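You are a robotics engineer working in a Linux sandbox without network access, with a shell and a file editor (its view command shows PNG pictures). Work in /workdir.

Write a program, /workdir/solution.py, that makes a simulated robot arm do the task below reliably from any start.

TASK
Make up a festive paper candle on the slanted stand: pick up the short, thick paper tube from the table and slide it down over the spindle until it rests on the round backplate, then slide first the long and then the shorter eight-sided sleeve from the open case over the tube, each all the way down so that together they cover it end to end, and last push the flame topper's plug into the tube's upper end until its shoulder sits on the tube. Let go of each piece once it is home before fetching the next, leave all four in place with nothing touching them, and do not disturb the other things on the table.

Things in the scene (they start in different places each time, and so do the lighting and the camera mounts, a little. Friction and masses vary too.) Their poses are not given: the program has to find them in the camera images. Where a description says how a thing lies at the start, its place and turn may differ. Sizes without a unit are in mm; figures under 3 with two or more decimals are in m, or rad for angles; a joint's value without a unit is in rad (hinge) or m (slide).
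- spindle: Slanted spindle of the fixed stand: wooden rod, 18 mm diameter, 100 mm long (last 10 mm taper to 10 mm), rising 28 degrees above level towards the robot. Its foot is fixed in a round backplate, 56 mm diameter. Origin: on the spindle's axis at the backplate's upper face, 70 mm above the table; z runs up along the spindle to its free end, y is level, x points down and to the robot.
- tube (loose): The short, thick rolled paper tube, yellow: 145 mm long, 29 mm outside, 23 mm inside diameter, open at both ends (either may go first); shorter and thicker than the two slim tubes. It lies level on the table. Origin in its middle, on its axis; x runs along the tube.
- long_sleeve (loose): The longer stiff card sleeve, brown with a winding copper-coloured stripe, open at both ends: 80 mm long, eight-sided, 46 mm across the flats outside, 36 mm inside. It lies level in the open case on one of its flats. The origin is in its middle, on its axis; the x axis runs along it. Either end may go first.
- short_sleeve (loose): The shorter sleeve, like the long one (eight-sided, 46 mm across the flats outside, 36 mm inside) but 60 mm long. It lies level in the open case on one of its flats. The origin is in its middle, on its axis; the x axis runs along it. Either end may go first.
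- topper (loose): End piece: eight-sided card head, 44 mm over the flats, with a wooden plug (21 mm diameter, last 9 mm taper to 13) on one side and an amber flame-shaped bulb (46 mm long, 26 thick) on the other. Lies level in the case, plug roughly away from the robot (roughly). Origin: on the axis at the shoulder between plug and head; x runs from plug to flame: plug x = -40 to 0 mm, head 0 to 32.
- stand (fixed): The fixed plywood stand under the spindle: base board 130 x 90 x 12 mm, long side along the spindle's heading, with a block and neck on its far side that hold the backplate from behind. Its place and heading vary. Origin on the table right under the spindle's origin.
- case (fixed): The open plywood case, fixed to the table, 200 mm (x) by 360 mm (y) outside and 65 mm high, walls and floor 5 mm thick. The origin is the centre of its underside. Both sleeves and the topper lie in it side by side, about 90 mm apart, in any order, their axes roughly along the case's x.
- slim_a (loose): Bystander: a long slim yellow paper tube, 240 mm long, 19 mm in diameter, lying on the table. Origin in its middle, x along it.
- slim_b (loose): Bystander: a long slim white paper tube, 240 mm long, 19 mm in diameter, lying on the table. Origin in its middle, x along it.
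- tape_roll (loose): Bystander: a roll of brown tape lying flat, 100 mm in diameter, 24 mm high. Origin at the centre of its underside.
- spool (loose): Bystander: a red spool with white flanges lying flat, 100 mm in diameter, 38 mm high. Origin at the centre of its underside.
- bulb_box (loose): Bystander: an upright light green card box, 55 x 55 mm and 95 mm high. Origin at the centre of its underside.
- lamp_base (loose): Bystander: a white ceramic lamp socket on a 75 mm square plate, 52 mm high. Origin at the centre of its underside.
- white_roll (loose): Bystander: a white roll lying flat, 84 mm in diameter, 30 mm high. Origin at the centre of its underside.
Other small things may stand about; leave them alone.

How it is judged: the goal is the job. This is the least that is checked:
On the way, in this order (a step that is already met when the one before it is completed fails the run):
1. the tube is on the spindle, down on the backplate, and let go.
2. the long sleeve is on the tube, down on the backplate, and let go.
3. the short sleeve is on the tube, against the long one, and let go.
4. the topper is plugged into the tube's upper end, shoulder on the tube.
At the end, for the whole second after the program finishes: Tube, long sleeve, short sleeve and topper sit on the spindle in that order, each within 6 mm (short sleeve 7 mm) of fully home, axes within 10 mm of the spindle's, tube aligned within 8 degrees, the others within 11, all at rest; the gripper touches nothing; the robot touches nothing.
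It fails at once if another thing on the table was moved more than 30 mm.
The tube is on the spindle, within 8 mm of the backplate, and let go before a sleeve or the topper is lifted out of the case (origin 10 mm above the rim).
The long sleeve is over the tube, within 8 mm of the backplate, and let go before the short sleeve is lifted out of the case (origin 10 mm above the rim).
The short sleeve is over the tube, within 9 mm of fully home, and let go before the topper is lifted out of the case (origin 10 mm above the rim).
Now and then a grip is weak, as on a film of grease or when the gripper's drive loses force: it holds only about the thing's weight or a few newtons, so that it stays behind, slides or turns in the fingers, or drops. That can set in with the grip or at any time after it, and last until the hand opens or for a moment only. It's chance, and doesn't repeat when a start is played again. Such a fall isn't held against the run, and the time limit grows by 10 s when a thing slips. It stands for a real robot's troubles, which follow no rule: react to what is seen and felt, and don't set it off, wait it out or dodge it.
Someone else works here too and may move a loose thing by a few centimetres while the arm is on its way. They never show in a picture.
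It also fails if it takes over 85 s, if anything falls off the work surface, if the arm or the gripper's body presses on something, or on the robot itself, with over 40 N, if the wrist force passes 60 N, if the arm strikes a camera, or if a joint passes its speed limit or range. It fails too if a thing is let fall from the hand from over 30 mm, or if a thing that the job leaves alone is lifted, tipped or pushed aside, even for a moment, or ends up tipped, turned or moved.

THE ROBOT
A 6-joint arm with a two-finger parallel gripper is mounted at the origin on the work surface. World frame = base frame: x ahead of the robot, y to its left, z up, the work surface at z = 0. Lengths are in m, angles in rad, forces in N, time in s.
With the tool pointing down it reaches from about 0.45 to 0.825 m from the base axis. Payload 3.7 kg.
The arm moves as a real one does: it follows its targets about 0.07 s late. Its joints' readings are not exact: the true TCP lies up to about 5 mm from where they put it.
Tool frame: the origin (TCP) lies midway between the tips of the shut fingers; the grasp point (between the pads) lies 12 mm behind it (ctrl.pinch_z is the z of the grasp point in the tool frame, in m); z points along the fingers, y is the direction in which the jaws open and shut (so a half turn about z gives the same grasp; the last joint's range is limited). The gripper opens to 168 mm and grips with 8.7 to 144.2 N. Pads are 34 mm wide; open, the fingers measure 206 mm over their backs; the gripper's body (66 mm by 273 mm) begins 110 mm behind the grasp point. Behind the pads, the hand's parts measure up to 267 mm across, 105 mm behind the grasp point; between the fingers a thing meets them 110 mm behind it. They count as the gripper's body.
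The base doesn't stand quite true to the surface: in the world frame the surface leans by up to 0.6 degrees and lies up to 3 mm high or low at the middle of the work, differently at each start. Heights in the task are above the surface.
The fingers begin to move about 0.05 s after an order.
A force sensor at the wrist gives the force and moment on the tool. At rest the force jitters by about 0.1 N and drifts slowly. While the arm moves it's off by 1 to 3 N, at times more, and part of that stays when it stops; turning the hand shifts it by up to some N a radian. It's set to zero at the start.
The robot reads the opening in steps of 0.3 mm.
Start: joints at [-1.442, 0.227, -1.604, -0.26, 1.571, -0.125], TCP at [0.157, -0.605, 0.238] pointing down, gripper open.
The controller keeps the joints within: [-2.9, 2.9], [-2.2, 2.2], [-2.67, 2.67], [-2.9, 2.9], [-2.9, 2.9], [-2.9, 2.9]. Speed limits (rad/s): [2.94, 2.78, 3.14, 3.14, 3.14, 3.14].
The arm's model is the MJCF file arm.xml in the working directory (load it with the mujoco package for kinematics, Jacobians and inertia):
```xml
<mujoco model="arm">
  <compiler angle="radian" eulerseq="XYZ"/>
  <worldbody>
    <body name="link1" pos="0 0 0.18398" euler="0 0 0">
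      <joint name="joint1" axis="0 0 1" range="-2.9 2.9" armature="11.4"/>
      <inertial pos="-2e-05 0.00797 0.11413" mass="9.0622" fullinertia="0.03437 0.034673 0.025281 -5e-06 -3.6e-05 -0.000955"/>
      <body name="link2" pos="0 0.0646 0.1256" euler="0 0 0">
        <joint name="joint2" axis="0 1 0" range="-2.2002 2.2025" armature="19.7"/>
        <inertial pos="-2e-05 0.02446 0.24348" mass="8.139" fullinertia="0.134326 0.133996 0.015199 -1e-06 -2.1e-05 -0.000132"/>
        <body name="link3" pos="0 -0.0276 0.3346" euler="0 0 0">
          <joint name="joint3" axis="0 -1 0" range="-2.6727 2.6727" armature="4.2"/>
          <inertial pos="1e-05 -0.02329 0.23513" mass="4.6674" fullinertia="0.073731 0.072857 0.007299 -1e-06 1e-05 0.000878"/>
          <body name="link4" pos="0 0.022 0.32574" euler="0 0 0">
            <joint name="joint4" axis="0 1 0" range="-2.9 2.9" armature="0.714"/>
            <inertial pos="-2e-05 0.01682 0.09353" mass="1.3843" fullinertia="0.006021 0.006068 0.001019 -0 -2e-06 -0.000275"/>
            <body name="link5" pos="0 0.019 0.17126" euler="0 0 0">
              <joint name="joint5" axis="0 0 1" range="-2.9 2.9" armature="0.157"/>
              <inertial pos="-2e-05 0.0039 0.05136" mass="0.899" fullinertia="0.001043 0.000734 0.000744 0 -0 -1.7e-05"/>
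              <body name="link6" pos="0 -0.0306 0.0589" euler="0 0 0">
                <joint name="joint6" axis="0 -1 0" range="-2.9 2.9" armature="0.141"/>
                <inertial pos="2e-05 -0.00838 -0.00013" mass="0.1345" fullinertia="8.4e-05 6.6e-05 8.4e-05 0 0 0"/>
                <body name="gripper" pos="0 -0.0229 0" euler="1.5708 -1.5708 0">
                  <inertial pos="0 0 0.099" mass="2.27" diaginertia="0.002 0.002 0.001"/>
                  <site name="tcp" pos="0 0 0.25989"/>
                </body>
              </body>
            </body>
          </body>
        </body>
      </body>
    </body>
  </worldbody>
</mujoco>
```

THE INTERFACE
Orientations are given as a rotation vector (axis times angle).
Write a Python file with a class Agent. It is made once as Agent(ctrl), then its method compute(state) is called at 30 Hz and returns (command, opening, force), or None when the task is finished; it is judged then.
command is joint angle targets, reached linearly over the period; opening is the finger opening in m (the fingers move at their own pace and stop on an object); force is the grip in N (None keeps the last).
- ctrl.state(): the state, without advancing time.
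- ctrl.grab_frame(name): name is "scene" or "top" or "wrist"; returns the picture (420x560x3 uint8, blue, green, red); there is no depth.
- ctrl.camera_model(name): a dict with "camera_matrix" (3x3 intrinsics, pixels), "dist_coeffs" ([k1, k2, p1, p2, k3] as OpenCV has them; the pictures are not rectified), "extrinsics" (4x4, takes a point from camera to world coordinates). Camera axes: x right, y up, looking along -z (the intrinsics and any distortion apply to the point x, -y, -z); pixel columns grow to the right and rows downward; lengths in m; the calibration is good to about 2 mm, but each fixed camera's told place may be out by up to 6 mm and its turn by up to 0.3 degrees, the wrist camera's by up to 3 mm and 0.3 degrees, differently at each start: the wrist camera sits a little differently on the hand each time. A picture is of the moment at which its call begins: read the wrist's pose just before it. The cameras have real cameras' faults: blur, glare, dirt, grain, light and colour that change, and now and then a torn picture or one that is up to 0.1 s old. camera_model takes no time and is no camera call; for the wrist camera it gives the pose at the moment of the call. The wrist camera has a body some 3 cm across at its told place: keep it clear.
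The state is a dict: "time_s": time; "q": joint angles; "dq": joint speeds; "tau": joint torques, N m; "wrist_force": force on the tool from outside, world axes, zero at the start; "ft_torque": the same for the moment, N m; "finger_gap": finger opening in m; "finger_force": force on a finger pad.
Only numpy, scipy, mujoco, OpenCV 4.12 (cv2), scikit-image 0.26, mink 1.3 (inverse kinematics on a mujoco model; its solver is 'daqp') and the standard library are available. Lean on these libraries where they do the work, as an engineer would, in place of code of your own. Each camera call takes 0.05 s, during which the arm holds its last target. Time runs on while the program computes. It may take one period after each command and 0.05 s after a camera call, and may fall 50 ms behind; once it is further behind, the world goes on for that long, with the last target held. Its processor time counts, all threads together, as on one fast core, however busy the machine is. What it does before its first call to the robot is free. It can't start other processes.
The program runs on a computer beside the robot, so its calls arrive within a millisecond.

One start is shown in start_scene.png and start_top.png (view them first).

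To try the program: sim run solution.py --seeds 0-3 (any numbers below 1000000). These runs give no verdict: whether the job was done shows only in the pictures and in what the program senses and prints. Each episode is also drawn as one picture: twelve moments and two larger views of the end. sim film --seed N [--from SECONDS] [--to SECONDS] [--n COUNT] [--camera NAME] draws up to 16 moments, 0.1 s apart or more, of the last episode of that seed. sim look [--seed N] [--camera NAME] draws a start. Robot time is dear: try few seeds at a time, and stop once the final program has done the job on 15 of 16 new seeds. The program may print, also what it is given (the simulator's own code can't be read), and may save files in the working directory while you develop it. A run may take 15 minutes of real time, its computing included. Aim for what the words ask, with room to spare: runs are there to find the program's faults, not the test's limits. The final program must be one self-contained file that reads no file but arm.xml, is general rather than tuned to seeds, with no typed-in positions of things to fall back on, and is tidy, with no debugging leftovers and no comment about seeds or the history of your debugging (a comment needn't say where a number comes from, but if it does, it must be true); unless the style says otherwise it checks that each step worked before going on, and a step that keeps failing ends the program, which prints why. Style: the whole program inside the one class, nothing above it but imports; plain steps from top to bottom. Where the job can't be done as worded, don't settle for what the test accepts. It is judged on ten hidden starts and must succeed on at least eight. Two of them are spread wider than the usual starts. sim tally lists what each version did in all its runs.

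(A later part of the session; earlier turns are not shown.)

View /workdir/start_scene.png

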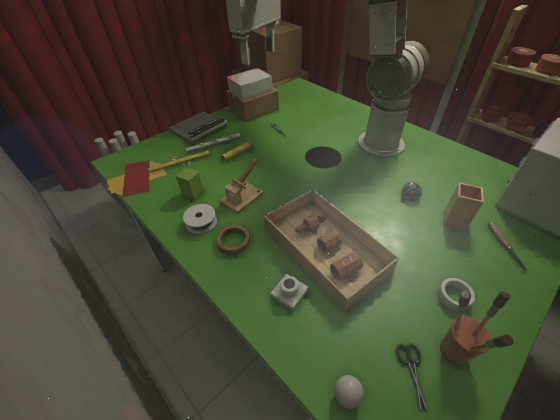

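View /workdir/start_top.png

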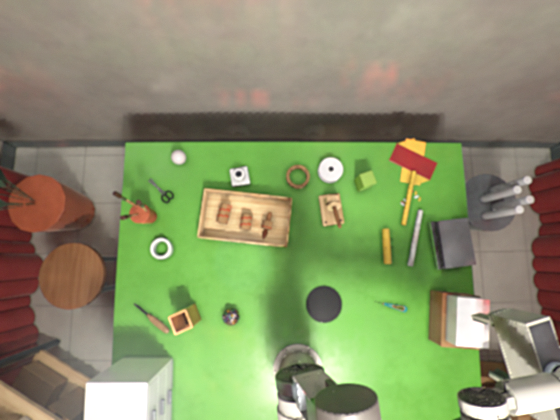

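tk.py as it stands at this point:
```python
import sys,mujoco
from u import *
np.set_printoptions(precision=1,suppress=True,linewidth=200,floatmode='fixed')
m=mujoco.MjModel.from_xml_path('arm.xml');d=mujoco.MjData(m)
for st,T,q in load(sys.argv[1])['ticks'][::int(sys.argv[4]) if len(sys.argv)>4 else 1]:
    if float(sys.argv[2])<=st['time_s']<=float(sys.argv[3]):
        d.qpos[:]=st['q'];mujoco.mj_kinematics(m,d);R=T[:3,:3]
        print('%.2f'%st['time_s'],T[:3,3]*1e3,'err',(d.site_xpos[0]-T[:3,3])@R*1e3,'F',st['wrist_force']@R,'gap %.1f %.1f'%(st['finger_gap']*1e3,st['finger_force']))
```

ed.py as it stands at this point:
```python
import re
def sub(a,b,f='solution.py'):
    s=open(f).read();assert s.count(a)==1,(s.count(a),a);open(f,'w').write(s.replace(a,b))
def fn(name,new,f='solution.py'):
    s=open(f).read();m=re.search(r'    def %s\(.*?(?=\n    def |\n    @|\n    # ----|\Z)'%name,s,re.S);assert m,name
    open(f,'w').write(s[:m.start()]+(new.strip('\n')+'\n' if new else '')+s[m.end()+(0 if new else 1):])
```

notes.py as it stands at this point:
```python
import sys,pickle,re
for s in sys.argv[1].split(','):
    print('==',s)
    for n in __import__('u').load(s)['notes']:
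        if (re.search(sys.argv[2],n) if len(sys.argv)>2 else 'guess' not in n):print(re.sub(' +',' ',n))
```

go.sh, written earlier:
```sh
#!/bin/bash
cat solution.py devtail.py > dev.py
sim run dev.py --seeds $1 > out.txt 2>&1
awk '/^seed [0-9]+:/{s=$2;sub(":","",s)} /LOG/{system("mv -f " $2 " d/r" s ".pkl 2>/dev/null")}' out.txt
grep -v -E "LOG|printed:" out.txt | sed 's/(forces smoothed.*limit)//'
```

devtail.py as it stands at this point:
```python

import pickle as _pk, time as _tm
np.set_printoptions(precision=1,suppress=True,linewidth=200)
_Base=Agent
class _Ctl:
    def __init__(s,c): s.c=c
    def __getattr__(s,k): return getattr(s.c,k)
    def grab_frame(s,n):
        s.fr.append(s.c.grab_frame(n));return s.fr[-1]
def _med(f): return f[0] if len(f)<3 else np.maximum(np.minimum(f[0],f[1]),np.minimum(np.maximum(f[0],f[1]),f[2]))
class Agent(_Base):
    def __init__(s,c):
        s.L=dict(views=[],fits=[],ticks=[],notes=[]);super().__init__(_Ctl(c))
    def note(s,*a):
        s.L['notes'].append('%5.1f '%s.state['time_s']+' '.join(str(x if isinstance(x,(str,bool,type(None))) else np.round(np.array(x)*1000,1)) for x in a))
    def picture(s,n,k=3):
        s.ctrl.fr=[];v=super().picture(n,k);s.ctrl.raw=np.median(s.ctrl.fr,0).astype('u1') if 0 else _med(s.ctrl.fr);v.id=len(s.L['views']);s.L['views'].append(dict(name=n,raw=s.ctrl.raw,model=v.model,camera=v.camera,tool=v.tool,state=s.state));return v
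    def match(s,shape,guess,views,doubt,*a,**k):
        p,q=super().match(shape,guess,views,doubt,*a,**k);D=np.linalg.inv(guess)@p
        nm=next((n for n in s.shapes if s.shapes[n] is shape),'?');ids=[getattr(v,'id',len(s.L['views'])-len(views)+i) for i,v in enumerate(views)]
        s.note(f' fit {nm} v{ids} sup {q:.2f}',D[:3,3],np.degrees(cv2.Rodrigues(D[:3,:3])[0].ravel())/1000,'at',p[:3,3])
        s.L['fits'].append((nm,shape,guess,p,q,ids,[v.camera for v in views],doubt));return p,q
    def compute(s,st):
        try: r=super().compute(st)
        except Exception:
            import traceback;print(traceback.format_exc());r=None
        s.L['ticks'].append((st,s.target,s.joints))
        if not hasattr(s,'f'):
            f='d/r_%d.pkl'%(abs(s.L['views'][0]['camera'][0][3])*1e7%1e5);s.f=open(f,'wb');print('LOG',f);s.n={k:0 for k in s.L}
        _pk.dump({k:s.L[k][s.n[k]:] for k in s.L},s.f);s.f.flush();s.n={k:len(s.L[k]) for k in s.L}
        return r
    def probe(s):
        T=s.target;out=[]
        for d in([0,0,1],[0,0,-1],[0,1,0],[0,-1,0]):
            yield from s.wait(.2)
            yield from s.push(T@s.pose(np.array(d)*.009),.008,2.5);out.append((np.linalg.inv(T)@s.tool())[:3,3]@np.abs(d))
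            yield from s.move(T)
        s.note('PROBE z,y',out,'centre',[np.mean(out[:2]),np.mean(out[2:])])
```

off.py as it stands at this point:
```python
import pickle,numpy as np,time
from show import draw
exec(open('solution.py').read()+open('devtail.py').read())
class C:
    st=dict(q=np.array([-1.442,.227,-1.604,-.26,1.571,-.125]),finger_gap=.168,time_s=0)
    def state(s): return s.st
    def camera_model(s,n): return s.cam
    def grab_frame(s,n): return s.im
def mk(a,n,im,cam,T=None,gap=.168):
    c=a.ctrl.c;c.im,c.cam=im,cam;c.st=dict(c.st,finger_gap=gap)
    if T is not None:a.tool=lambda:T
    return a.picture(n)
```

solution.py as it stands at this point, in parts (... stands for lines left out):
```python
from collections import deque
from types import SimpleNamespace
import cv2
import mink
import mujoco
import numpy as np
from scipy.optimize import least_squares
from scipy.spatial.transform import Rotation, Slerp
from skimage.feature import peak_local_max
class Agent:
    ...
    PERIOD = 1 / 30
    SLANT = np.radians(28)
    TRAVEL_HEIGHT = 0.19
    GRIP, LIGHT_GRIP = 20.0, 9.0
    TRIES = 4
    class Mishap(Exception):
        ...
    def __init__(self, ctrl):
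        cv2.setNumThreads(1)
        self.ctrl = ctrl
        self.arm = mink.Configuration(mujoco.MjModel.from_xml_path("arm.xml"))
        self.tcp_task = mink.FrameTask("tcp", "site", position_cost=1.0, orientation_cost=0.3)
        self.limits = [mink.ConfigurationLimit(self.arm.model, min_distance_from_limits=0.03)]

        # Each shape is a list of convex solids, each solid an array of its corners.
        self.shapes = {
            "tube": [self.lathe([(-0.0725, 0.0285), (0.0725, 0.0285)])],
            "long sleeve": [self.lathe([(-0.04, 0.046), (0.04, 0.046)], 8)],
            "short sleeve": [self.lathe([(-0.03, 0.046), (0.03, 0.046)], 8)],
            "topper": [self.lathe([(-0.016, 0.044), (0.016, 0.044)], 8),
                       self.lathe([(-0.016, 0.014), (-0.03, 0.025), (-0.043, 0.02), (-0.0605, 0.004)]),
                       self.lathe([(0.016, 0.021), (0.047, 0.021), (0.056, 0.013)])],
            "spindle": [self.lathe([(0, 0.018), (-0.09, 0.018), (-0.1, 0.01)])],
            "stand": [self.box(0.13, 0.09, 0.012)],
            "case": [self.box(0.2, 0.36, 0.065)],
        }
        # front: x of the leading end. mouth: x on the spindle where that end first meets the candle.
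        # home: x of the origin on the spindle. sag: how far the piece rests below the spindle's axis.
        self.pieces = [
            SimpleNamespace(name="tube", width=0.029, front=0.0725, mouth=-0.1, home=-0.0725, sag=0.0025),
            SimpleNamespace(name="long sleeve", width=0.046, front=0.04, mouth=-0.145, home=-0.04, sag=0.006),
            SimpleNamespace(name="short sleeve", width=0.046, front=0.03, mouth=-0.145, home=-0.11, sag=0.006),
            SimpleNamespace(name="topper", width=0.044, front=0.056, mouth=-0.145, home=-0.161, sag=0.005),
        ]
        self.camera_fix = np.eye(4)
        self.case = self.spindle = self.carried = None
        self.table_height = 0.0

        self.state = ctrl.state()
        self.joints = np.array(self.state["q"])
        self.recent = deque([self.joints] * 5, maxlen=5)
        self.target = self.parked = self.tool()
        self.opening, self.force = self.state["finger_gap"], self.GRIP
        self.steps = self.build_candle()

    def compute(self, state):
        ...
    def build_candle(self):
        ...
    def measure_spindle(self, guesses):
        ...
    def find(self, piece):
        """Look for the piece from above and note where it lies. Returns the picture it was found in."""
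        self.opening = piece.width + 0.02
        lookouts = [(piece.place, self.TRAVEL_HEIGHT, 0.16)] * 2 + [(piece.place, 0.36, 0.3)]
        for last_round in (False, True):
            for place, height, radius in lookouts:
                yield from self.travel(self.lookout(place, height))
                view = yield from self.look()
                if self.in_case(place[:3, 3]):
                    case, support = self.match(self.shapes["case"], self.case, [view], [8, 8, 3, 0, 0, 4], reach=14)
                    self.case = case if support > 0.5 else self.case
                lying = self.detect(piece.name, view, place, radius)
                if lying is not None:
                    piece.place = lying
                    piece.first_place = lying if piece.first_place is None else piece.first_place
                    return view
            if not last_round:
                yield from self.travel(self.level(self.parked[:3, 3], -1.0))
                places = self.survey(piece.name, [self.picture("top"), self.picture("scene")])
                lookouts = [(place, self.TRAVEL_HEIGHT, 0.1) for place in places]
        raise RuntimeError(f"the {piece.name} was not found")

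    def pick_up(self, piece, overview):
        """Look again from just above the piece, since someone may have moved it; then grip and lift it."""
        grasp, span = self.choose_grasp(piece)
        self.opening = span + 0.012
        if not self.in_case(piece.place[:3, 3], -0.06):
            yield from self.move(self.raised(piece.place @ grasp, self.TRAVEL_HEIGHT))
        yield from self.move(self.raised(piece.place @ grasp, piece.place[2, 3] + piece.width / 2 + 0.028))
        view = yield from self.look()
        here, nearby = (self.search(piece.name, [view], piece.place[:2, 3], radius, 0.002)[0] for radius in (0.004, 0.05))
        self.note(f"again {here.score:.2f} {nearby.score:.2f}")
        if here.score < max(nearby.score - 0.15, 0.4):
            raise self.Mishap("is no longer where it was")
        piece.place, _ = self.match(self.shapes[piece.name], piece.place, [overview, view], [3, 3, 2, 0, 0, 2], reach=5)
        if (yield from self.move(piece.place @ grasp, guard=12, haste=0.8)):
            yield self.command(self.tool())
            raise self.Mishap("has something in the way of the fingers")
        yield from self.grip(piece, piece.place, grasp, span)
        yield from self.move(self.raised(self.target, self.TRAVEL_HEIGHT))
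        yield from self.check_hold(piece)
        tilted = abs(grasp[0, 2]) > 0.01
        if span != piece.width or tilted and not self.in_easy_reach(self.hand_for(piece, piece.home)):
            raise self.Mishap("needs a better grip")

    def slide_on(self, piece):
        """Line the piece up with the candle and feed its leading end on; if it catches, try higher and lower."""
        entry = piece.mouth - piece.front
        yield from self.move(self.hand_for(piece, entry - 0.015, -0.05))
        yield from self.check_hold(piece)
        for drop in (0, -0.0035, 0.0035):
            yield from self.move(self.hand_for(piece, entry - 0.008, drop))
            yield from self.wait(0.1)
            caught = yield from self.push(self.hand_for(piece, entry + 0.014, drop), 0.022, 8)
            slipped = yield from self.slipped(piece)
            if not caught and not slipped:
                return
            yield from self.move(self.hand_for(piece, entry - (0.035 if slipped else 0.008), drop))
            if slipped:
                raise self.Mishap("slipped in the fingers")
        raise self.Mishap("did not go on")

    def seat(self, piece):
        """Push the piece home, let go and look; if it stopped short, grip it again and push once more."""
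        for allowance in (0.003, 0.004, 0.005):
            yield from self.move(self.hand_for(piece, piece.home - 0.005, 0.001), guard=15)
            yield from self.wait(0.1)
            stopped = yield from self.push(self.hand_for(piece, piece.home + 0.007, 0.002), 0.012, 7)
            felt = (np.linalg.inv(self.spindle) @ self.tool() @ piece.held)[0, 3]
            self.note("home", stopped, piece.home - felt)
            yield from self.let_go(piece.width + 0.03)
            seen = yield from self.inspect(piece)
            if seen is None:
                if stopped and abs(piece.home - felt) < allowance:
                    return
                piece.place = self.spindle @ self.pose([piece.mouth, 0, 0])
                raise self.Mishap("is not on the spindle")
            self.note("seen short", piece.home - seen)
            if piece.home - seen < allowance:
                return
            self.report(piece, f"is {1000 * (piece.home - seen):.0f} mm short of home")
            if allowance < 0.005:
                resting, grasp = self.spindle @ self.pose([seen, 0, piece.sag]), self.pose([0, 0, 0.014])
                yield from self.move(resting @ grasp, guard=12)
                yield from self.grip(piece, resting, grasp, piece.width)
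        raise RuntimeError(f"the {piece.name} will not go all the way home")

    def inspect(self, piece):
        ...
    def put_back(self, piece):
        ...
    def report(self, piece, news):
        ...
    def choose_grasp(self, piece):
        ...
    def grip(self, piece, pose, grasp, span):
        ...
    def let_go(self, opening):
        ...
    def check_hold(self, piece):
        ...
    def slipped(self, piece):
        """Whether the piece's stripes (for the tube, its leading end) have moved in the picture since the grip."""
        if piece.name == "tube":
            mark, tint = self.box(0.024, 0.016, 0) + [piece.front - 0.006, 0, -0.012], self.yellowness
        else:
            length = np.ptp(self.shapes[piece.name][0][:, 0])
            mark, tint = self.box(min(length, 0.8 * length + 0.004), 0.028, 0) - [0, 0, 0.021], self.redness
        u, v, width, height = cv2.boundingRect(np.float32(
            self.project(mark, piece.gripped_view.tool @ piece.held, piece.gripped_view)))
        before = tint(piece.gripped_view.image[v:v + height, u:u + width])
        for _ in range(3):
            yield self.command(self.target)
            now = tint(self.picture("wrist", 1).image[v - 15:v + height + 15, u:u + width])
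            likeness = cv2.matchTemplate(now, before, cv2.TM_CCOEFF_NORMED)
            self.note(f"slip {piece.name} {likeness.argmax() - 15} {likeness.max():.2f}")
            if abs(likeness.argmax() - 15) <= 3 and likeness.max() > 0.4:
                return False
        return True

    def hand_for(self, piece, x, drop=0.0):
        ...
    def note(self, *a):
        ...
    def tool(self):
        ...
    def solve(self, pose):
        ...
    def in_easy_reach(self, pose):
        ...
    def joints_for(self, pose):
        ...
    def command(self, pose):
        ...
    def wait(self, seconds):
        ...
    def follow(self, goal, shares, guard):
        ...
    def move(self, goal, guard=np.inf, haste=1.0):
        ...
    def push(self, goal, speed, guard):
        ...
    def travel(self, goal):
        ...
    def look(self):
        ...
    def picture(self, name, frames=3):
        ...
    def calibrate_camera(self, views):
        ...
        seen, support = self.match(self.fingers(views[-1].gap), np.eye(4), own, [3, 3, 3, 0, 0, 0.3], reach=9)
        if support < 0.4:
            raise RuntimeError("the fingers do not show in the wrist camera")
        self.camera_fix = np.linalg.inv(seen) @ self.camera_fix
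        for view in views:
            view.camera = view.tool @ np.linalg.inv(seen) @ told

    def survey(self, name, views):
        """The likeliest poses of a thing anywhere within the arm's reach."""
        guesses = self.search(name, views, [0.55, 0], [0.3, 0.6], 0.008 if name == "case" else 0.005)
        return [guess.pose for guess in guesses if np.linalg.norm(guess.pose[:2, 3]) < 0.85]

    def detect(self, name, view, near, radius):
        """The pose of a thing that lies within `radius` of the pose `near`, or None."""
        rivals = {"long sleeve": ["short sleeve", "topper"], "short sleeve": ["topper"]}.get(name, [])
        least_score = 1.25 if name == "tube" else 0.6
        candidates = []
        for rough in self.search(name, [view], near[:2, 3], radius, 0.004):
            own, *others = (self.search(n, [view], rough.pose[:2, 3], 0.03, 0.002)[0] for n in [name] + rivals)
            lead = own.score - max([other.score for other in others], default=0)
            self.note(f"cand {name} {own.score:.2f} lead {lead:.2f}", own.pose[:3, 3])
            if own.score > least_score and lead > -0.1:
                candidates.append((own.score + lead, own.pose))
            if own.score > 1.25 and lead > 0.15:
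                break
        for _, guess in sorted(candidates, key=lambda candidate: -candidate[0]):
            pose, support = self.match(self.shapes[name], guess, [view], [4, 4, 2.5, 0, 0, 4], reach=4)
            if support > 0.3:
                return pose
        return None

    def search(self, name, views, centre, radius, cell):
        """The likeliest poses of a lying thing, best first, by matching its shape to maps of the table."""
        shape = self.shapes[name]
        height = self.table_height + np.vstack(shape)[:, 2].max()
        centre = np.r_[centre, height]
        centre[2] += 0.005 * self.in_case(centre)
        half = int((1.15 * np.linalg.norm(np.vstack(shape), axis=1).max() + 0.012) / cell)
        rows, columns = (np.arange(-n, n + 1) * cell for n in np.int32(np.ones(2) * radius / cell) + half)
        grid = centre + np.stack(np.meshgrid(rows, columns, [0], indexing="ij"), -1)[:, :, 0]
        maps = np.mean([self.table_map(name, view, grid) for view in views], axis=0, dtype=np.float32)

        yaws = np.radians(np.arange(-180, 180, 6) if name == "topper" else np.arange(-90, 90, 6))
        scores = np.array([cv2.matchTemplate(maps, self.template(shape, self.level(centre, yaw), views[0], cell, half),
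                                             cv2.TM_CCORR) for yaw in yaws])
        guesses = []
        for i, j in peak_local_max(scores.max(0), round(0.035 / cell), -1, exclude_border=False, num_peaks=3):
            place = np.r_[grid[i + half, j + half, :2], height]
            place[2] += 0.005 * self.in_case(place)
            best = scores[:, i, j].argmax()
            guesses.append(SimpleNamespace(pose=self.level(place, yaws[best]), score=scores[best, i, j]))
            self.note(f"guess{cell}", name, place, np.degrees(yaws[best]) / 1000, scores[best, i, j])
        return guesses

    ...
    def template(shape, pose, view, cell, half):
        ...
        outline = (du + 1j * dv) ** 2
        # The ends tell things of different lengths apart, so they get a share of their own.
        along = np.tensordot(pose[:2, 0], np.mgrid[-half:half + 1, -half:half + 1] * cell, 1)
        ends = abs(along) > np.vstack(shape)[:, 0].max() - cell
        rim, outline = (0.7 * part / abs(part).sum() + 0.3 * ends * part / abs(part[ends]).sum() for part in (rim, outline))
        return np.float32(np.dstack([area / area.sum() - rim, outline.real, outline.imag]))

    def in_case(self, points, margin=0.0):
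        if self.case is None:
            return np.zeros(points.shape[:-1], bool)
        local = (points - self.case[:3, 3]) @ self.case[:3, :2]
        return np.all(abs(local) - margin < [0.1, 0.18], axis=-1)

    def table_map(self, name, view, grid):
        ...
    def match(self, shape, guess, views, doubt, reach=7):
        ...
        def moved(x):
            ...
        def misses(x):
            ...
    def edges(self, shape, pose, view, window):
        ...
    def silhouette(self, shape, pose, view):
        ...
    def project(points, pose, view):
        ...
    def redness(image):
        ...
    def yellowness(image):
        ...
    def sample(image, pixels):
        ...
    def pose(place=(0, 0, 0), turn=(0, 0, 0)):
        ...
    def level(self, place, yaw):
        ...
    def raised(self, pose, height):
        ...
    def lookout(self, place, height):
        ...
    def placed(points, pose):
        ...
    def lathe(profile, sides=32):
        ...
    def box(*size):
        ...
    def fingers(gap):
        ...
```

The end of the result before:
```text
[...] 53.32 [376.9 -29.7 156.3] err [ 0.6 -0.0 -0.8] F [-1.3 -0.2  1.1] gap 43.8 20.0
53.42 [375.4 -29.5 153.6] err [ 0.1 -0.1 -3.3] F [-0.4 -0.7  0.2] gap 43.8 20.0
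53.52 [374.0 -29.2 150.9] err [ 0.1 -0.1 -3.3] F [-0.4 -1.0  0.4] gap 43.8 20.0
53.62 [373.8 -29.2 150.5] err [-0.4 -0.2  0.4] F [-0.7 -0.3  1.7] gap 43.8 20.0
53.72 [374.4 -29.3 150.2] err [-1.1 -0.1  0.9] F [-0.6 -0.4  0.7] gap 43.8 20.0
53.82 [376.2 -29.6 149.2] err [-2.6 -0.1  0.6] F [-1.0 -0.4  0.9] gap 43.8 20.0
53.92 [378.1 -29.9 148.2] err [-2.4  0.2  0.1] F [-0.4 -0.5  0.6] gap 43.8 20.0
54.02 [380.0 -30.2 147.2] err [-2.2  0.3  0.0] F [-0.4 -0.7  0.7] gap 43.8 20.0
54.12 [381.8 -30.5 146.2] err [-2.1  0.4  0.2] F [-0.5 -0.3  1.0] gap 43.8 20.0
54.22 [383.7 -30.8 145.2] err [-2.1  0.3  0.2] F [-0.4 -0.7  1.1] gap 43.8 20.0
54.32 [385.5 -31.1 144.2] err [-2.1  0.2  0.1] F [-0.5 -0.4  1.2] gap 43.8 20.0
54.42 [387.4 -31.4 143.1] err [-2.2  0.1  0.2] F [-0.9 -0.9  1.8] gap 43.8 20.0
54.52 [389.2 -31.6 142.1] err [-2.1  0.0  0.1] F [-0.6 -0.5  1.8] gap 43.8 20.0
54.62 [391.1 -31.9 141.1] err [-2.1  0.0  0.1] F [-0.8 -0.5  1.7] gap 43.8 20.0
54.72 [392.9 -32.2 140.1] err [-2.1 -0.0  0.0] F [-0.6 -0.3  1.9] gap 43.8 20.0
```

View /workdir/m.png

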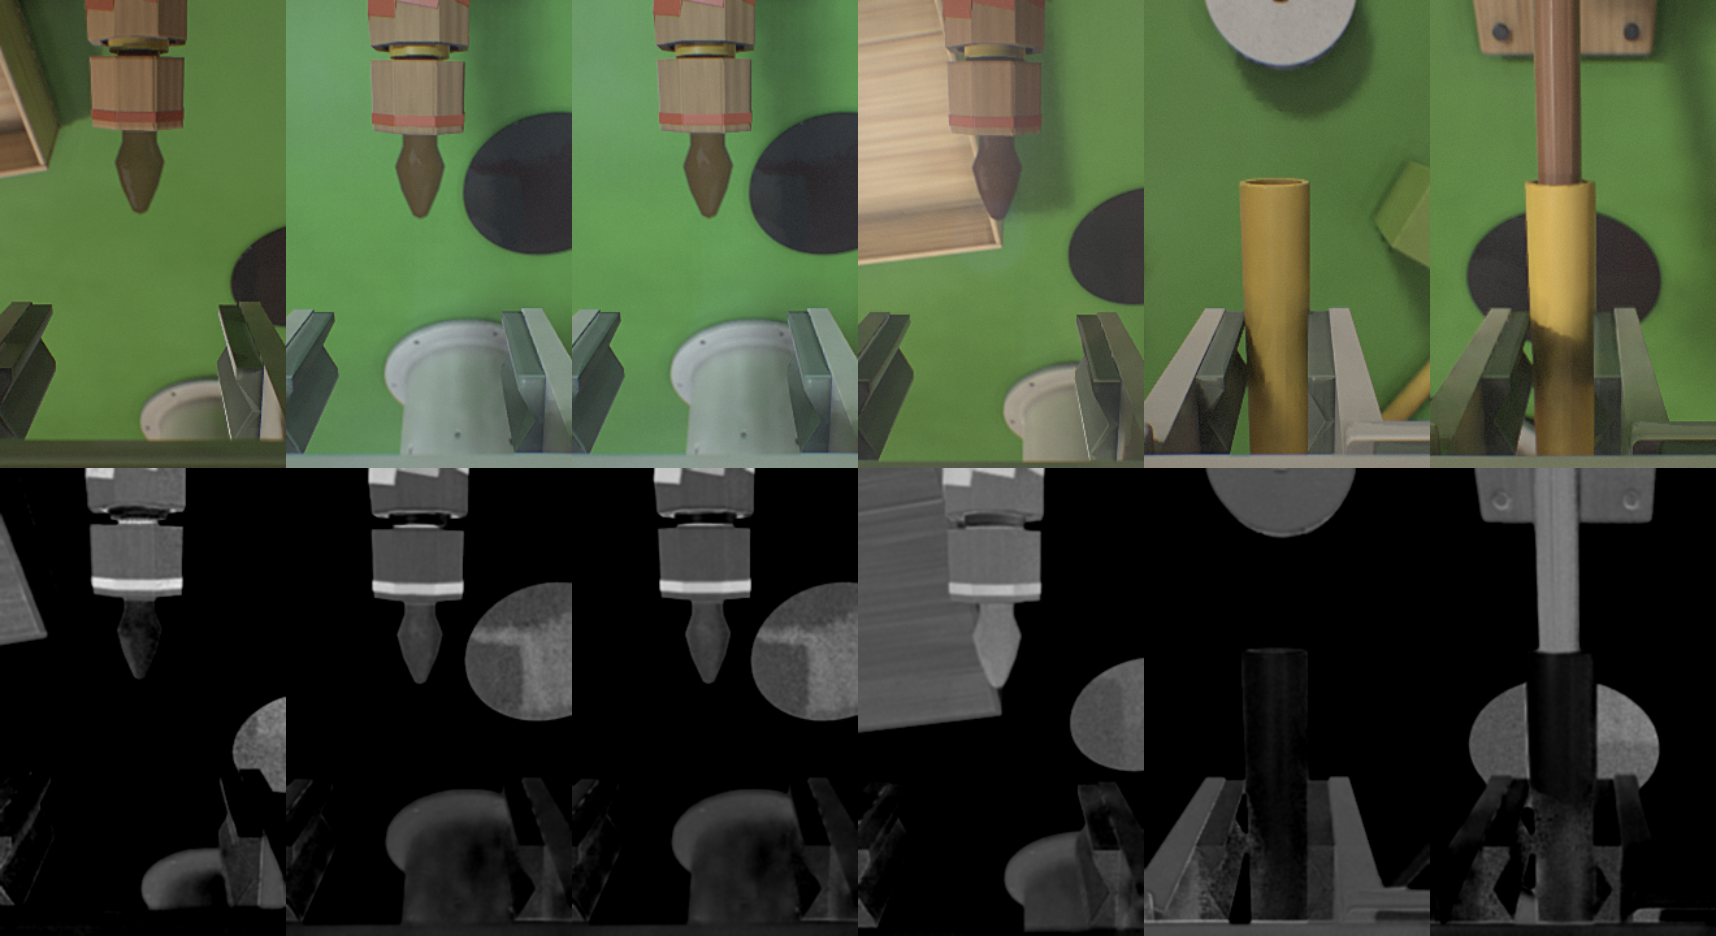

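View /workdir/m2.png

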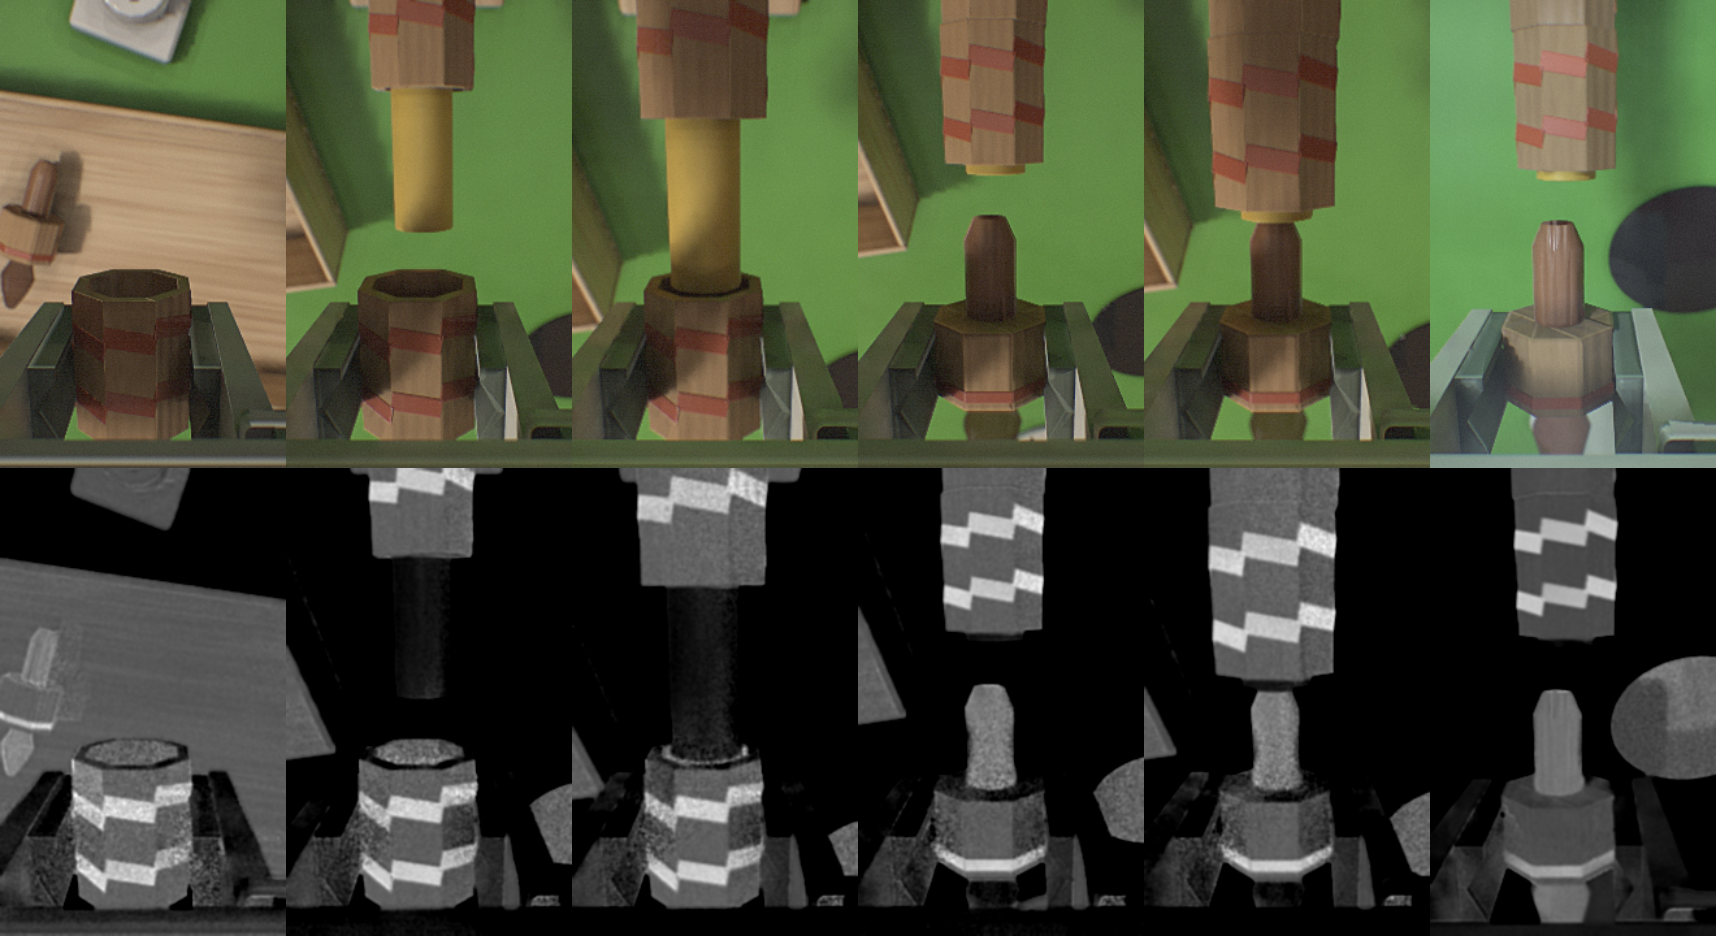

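```bash
cd /workdir; python tk.py 8 11.3 12.7 2 | sed 's/err.*F/F/'; python - <<'E'
from ed import *
sub('''                    case, support = self.match(self.shapes["case"], self.case, [view], [8, 8, 3, 0, 0, 4], reach=14)
                    self.case = case if support > 0.5 else self.case
''','''                    self.measure_case(view)
''')
sub('''    def survey(''','''    def measure_case(self, view):
        """Refine the case's pose. Its long rim gives the height of what lies in it better than the pieces do."""
        case, _ = self.match(self.shapes["case"], self.case, [view], [10, 10, 0, 0, 0, 4], reach=20)
        case, support = self.match(self.shapes["case"], case, [view], [4, 4, 4, 0.2, 0.2, 1], reach=8)
        if support > 0.6:
            self.case = self.level(case[:3, 3], np.arctan2(case[1, 0], case[0, 0]))

    def survey(''')
sub('''        height = self.table_height + np.vstack(shape)[:, 2].max()
        centre = np.r_[centre, height]
        centre[2] += 0.005 * self.in_case(centre)
''','''        centre = self.resting_place(shape, centre)
''')
sub('''            place = np.r_[grid[i + half, j + half, :2], height]
            place[2] += 0.005 * self.in_case(place)
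''','''            place = self.resting_place(shape, grid[i + half, j + half, :2])
''')
sub('''    def in_case(''','''    def resting_place(self, shape, spot):
        """Where the origin of a shape is when it lies at the spot, on the table or on the floor of the case."""
        floor = self.case[2, 3] - 0.0275 if self.in_case(np.r_[spot, 0]) else self.table_height
        return np.r_[spot, floor + np.vstack(shape)[:, 2].max()]

    def in_case(''')
sub('''self.match(self.shapes[name], guess, [view], [4, 4, 2.5, 0, 0, 4], reach=4)''','self.match_lying(name, guess, [view])')
sub('''self.match(self.shapes[piece.name], piece.place, [overview, view], [3, 3, 2, 0, 0, 2], reach=5)''','self.match_lying(piece.name, piece.place, [overview, view])')
sub('''    def match(''','''    def match_lying(self, name, guess, views):
        """Fit a thing that lies level. Only the tube and the stand are long enough to show their own height."""
        height_doubt = 2.5 if name in ("tube", "stand") else 0
        return self.match(self.shapes[name], guess, views, [4, 4, height_doubt, 0, 0, 4], reach=4.5)

    def match(''')
sub('''            mark, tint = self.box(0.024, 0.016, 0) + [piece.front - 0.006, 0, -0.012], self.yellowness
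''','''            mark, tint, slack = self.box(0.024, 0.016, 0) + [piece.front - 0.006, 0, -0.012], self.yellowness, 7
''')
sub('''mark, tint = self.box(min(length, 0.8 * length + 0.004), 0.028, 0) - [0, 0, 0.021], self.redness''','''mark, tint, slack = self.box(min(length, 0.055), 0.028, 0) - [0.001, 0, 0.021], self.redness, 4''')
sub('<= 3 and likeness.max() > 0.4','<= slack and likeness.max() > 0.35')
sub('''self.lathe([(-0.016, 0.014), (-0.03, 0.025), (-0.043, 0.02), (-0.0605, 0.004)])''','''self.lathe([(-0.016, 0.012), (-0.034, 0.0255), (-0.049, 0.016), (-0.0605, 0.006)])''')
sub('''            yield from self.wait(0.1)
            stopped''','''            yield from self.probe(piece)
            yield from self.wait(0.1)
            stopped''')
s=open('devtail.py').read();s=s[:s.index('    def probe')]+'''    def probe(s,p):
        T0=s.target;T=s.hand_for(p,p.home-.006);out=[]
        for d in([0,0,1],[0,0,-1]):
            yield from s.wait(.25)
            yield from s.push(T@s.pose(np.array(d)*.012),.008,3);out.append((np.linalg.inv(T)@s.tool())[2,3])
            yield from s.move(T0)
        s.note('PROBE '+p.name,out)
''';open('devtail.py','w').write(s)
E
./go.sh 3,5,7,10,11; python notes.py 3,5,7,10,11 'PROBE|seen|home|fit case|fit (spindle|tube|topper).*v\[[0-9]+, '
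```

```text
11.32 [ 399.7 -290.1   27.0] F [ 1.7 -0.7 -1.2] gap 40.9 0.0
11.38 [ 399.6 -290.1   18.9] F [ 2.6 -0.1 -0.0] gap 40.9 0.0
11.45 [ 399.6 -290.2   12.4] F [ 1.6 -1.0  0.6] gap 40.9 0.0
11.52 [ 399.5 -290.2    8.1] F [ 2.6 -1.1  1.2] gap 40.9 0.0
11.58 [ 399.5 -290.2    6.1] F [ 1.9 -1.3  1.0] gap 40.9 0.0
11.65 [ 399.5 -290.2    5.8] F [ 1.8 -1.0  1.8] gap 40.9 0.0
11.72 [ 399.5 -290.2    5.8] F [ 1.4 -0.8  0.7] gap 40.9 0.0
11.78 [ 399.5 -290.2    5.8] F [ 2.0 -0.8 -0.5] gap 40.9 0.0
11.85 [ 399.5 -290.2    5.8] F [ 1.8 -0.9 -0.2] gap 40.4 0.0
11.92 [ 399.5 -290.2    5.8] F [ 1.8 -0.8  0.0] gap 33.7 0.0
11.98 [ 399.5 -290.2    5.8] F [ 1.7 -1.3 -0.4] gap 27.7 20.0
12.05 [ 399.5 -290.2    5.8] F [ 1.8 -0.9 -0.1] gap 27.7 20.0
12.12 [ 399.5 -290.2    5.9] F [ 1.6 -1.0 -0.4] gap 27.7 20.0
12.33 [ 399.5 -290.2    7.7] F [ 1.6 -0.9  0.2] gap 27.7 1.1
12.40 [ 399.5 -290.2   13.7] F [ 2.6 -0.7  1.2] gap 27.7 1.1
12.47 [ 399.5 -290.2   24.9] F [ 2.3 -1.1  2.3] gap 27.7 1.1
12.53 [ 399.5 -290.2   41.3] F [ 1.3 -1.1  3.8] gap 27.7 1.0
12.60 [ 399.5 -290.2   51.3] F [ 1.7 -0.3  3.7] gap 13.7 0.0
12.67 [ 399.5 -290.2   53.2] F [-0.3 -0.3 -6.4] gap 5.4 0.0
seed 3: ran (66.28 s, 3.56 s of it while the program computed)
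  peaks : {'wrist_N': 30.56, 'joint_speed': 0.53}; upsets: ['tube was moved 25 mm at 2.1 s']
    19.4 s: the tube is home.
    35.1 s: the long sleeve is home.
    50.0 s: the short sleeve is home.
    64.8 s: the topper is home.
seed 5: ran (66.28 s, 3.96 s of it while the program computed)
  peaks : {'wrist_N': 16.55, 'joint_speed': 0.57}
    20.7 s: the tube is home.
    35.7 s: the long sleeve is home.
    50.5 s: the short sleeve is home.
    64.8 s: the topper is home.
seed 7: ran (66.99 s, 4.01 s of it while the program computed)
  peaks : {'wrist_N': 23.22, 'joint_speed': 0.55}
    20.3 s: the tube is home.
    35.8 s: the long sleeve is home.
    51.1 s: the short sleeve is home.
    65.5 s: the topper is home.
seed 10: ran (64.94 s, 2.86 s of it while the program computed)
  peaks : {'wrist_N': 23.88, 'joint_speed': 0.53}
    19.8 s: the tube is home.
    34.6 s: the long sleeve is home.
    49.4 s: the short sleeve is home.
    63.5 s: the topper is home.
seed 11: ran (67.03 s, 2.71 s of it while the program computed)
  peaks : {'wrist_N': 19.48, 'joint_speed': 0.58}
    19.9 s: the tube is home.
    36.8 s: the long sleeve is home.
    51.4 s: the short sleeve is home.
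    65.6 s: the topper is home.
seed 3 drawn, picture: /workdir/pics/film_42_3.png
seed 5 drawn, picture: /workdir/pics/film_42_5.png
seed 7 drawn, picture: /workdir/pics/film_42_7.png
seed 10 drawn, picture: /workdir/pics/film_42_10.png
seed 11 drawn, picture: /workdir/pics/film_42_11.png
5 run
== 3
 5.5 fit spindle v[3, 4] sup 0.93 [ 0.2 0.6 -0.6] [0. 0.1 0.2] at [ 498.8 -106.1 66. ]
 9.7 fit tube v[5, 6] sup 0.98 [ 0.6 1.1 -3.4] [0. 0. 0.] at [ 641.5 -238.8 14.4]
 17.4 PROBE tube [-0.7 -0.8]
 17.8 home True 1.0
 19.4 seen short 0.7
 21.1 fit case v[12] sup 0.51 [-3.2 1. 0. ] [ 0. 0. -1.6] at [458.8 367. 32.5]
 21.1 fit case v[12] sup 1.00 [0.6 2.3 5.1] [-0.1 -0.1 0. ] at [459.5 364.7 27.4]
 33.1 PROBE long sleeve [ 6. -7.3]
 33.6 home True 1.4
 35.1 seen short 0.7
 36.8 fit case v[19] sup 1.00 [-0.1 0.1 0. ] [0. 0. 0.] at [459.4 364.6 27.4]
 36.8 fit case v[19] sup 1.00 [-0. -0.1 0.1] [-0.1 -0.1 -0. ] at [459.4 364.7 27.3]
 48.0 PROBE short sleeve [ 7.2 -6.3]
 48.5 home True 1.5
 50.0 seen short 0.6
 51.8 fit case v[26] sup 1.00 [0. 0.1 0. ] [ 0. 0. -0.] at [459.4 364.6 27.3]
 51.8 fit case v[26] sup 1.00 [-0. -0.1 -0. ] [-0.1 -0. -0. ] at [459.4 364.7 27.3]
 53.7 fit topper v[26, 27] sup 0.54 [ 0.6 -0.3 0. ] [ 0. 0. -0.2] at [443.3 365.9 21.8]
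 62.9 PROBE topper [ 4.3 -5.7]
 63.4 home True 1.5
 64.8 seen short 2.1
== 5
 6.0 fit spindle v[3, 4] sup 0.78 [-2.7 -0.4 -2.2] [ 0. -0.1 -0.1] at [681.1 -9.9 68.3]
 10.3 fit tube v[5, 6] sup 0.99 [-0.2 0.4 1.2] [0. 0. 0.] at [ 442.4 -219. 9.8]
 18.6 PROBE tube [ 2.6 -2.5]
 19.1 home True 1.0
 20.7 seen short 0.7
 22.1 fit case v[12] sup 0.56 [-8.4 4.7 0. ] [ 0. 0. -2.9] at [541.6 275.3 32.5]
 22.1 fit case v[12] sup 1.00 [-0.1 1. 2.2] [ 0. -0.3 0.1] at [541.6 274.3 30.3]
 33.7 PROBE long sleeve [ 5.7 -7.5]
 34.2 home True 0.9
 35.7 seen short 0.8
 37.2 fit case v[19] sup 1.00 [-0. -0. 0.] [ 0. 0. -0.] at [541.6 274.3 30.3]
 37.2 fit case v[19] sup 1.00 [-0.1 0. 0.1] [ 0. -0.2 -0. ] at [541.5 274.3 30.1]
 48.5 PROBE short sleeve [ 6.8 -6.8]
 49.0 home True 0.7
 50.5 seen short 0.6
 52.0 fit case v[26] sup 0.98 [0.1 0. 0. ] [0. 0. 0.] at [541.6 274.3 30.1]
 52.0 fit case v[26] sup 1.00 [-0.1 0. 0. ] [ 0. -0.2 -0. ] at [541.5 274.3 30.1]
 54.0 fit topper v[26, 27] sup 0.63 [0.8 0. 0. ] [0. 0. 0.8] at [538.5 367.9 24.6]
 62.9 PROBE topper [ 4.6 -5.3]
 63.4 home True 1.7
 64.8 seen short 2.4
== 7
 5.7 fit spindle v[3, 4] sup 0.87 [ 0.9 0. -2.3] [ 0. -0.2 -0.4] at [565.2 -59.4 69.7]
 9.9 fit tube v[5, 6] sup 0.98 [0.4 0.3 0.9] [0. 0. 0.] at [ 538.3 -347.3 12.3]
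 18.3 PROBE tube [ 1.3 -3.7]
 18.8 home True 1.3
 20.3 seen short 0.7
 22.0 fit case v[12] sup 0.98 [-8.5 15. 0. ] [0. 0. 2.8] at [490.5 383.1 32.5]
 22.0 fit case v[12] sup 0.98 [-0.1 0.1 -0.7] [ 0.1 -0.2 -0. ] at [490.5 383.1 33.2]
 33.8 PROBE long sleeve [ 5.6 -7.6]
 34.3 home True 1.2
 35.8 seen short 0.8
 37.6 fit case v[19] sup 0.98 [ 0.1 -0.2 0. ] [0. 0. 0.] at [490.5 383.2 33.2]
 37.6 fit case v[19] sup 0.98 [-0.1 0.1 0. ] [ 0.1 -0.2 -0. ] at [490.5 383.2 33.2]
 49.2 PROBE short sleeve [ 5.7 -7.8]
 49.6 home True 2.7
 51.1 seen short 0.9
 52.8 fit case v[26] sup 0.98 [ 0.1 -0.2 0. ] [0. 0. 0.] at [490.5 383.3 33.2]
 52.8 fit case v[26] sup 0.98 [-0.1 0.1 -0. ] [ 0.1 -0.2 -0. ] at [490.5 383.3 33.2]
 54.7 fit topper v[26, 27] sup 0.61 [ 0.6 -0.1 0. ] [ 0. 0. -0.] at [470. 374.2 27.7]
 63.7 PROBE topper [ 4.1 -5.9]
 64.1 home True 2.2
 65.5 seen short 2.7
== 10
 5.7 fit spindle v[3, 4] sup 0.69 [ 1.6 1.6 -5.1] [ 0. -0.3 -0.3] at [588.6 -87.3 71.1]
 9.6 fit tube v[5, 6] sup 0.99 [-0.2 0.6 0.2] [0. 0. 0.1] at [ 654.9 -184.7 14.7]
 17.8 PROBE tube [ 1.3 -3.8]
 18.3 home True 1.3
 19.8 seen short 0.9
 21.4 fit case v[12] sup 0.96 [-14.3 1.5 0. ] [ 0. 0. -1.4] at [591.7 278.5 32.5]
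 21.4 fit case v[12] sup 0.99 [-0.1 -0. 0. ] [-0. -0.4 -0. ] at [591.5 278.5 32.5]
 32.6 PROBE long sleeve [ 5.5 -7.6]
 33.1 home True 1.3
 34.6 seen short 0.5
 36.2 fit case v[19] sup 0.95 [0.1 0. 0. ] [0. 0. 0.] at [591.6 278.4 32.5]
 36.2 fit case v[19] sup 0.99 [-0.1 0.1 0.2] [ 0.1 -0.4 -0. ] at [591.5 278.4 32.3]
 47.4 PROBE short sleeve [ 6.2 -7.4]
 47.9 home True 1.7
 49.4 seen short 0.6
 51.0 fit case v[26] sup 0.98 [ 0.1 -0. 0. ] [0. 0. 0.] at [591.6 278.4 32.3]
 51.0 fit case v[26] sup 1.00 [-0.1 0. 0. ] [ 0. -0.4 -0. ] at [591.5 278.4 32.3]
 52.6 fit topper v[26, 27] sup 0.66 [ 0.6 -0. 0. ] [0. 0. 0.] at [580.3 276.7 26.8]
 61.6 PROBE topper [ 3. -6.8]
 62.1 home True 1.8
 63.5 seen short 2.4
== 11
 5.8 fit spindle v[3, 4] sup 0.77 [ 0.8 -1.8 -3.4] [-0. 0.2 -0. ] at [ 664.4 -132.7 67.8]
 9.7 fit tube v[5, 6] sup 0.99 [-0.2 0. 0.9] [ 0. 0. -0.1] at [ 624.2 -277.5 11. ]
 17.8 PROBE tube [ 2.7 -2.3]
 18.3 home True 0.7
 19.9 seen short 0.2
 21.4 fit case v[12] sup 0.62 [ 9.3 -0.5 0. ] [ 0. 0. -2.3] at [415.3 248.5 32.5]
 21.4 fit case v[12] sup 0.98 [1. 3.5 7.8] [-0.3 -0.3 0.1] at [416.4 245. 24.7]
 34.1 PROBE long sleeve [ 11.5 -11.5]
 35.2 home False -6.3
 36.8 seen short 0.2
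 38.4 fit case v[19] sup 1.00 [0.1 0.3 0. ] [ 0. 0. -0.] at [416.5 244.8 24.7]
 38.4 fit case v[19] sup 1.00 [-0.1 -0.3 -0.2] [-0.3 -0.3 0. ] at [416.4 245.1 24.8]
 49.4 PROBE short sleeve [ 6.8 -6.8]
 49.9 home True 0.9
 51.4 seen short 0.2
 53.0 fit case v[26] sup 0.99 [0. 0.3 0. ] [ 0. 0. -0.] at [416.5 244.8 24.8]
 53.0 fit case v[26] sup 1.00 [-0.1 -0.3 0.1] [-0.3 -0.3 0. ] at [416.4 245.1 24.8]
 54.7 fit topper v[26, 27] sup 0.75 [ 0.9 -1.2 0. ] [0. 0. 0.1] at [421.5 156.1 19.3]
 63.6 PROBE topper [ 4.6 -5.6]
 64.1 home True 0.9
 65.6 seen short 2.0
```

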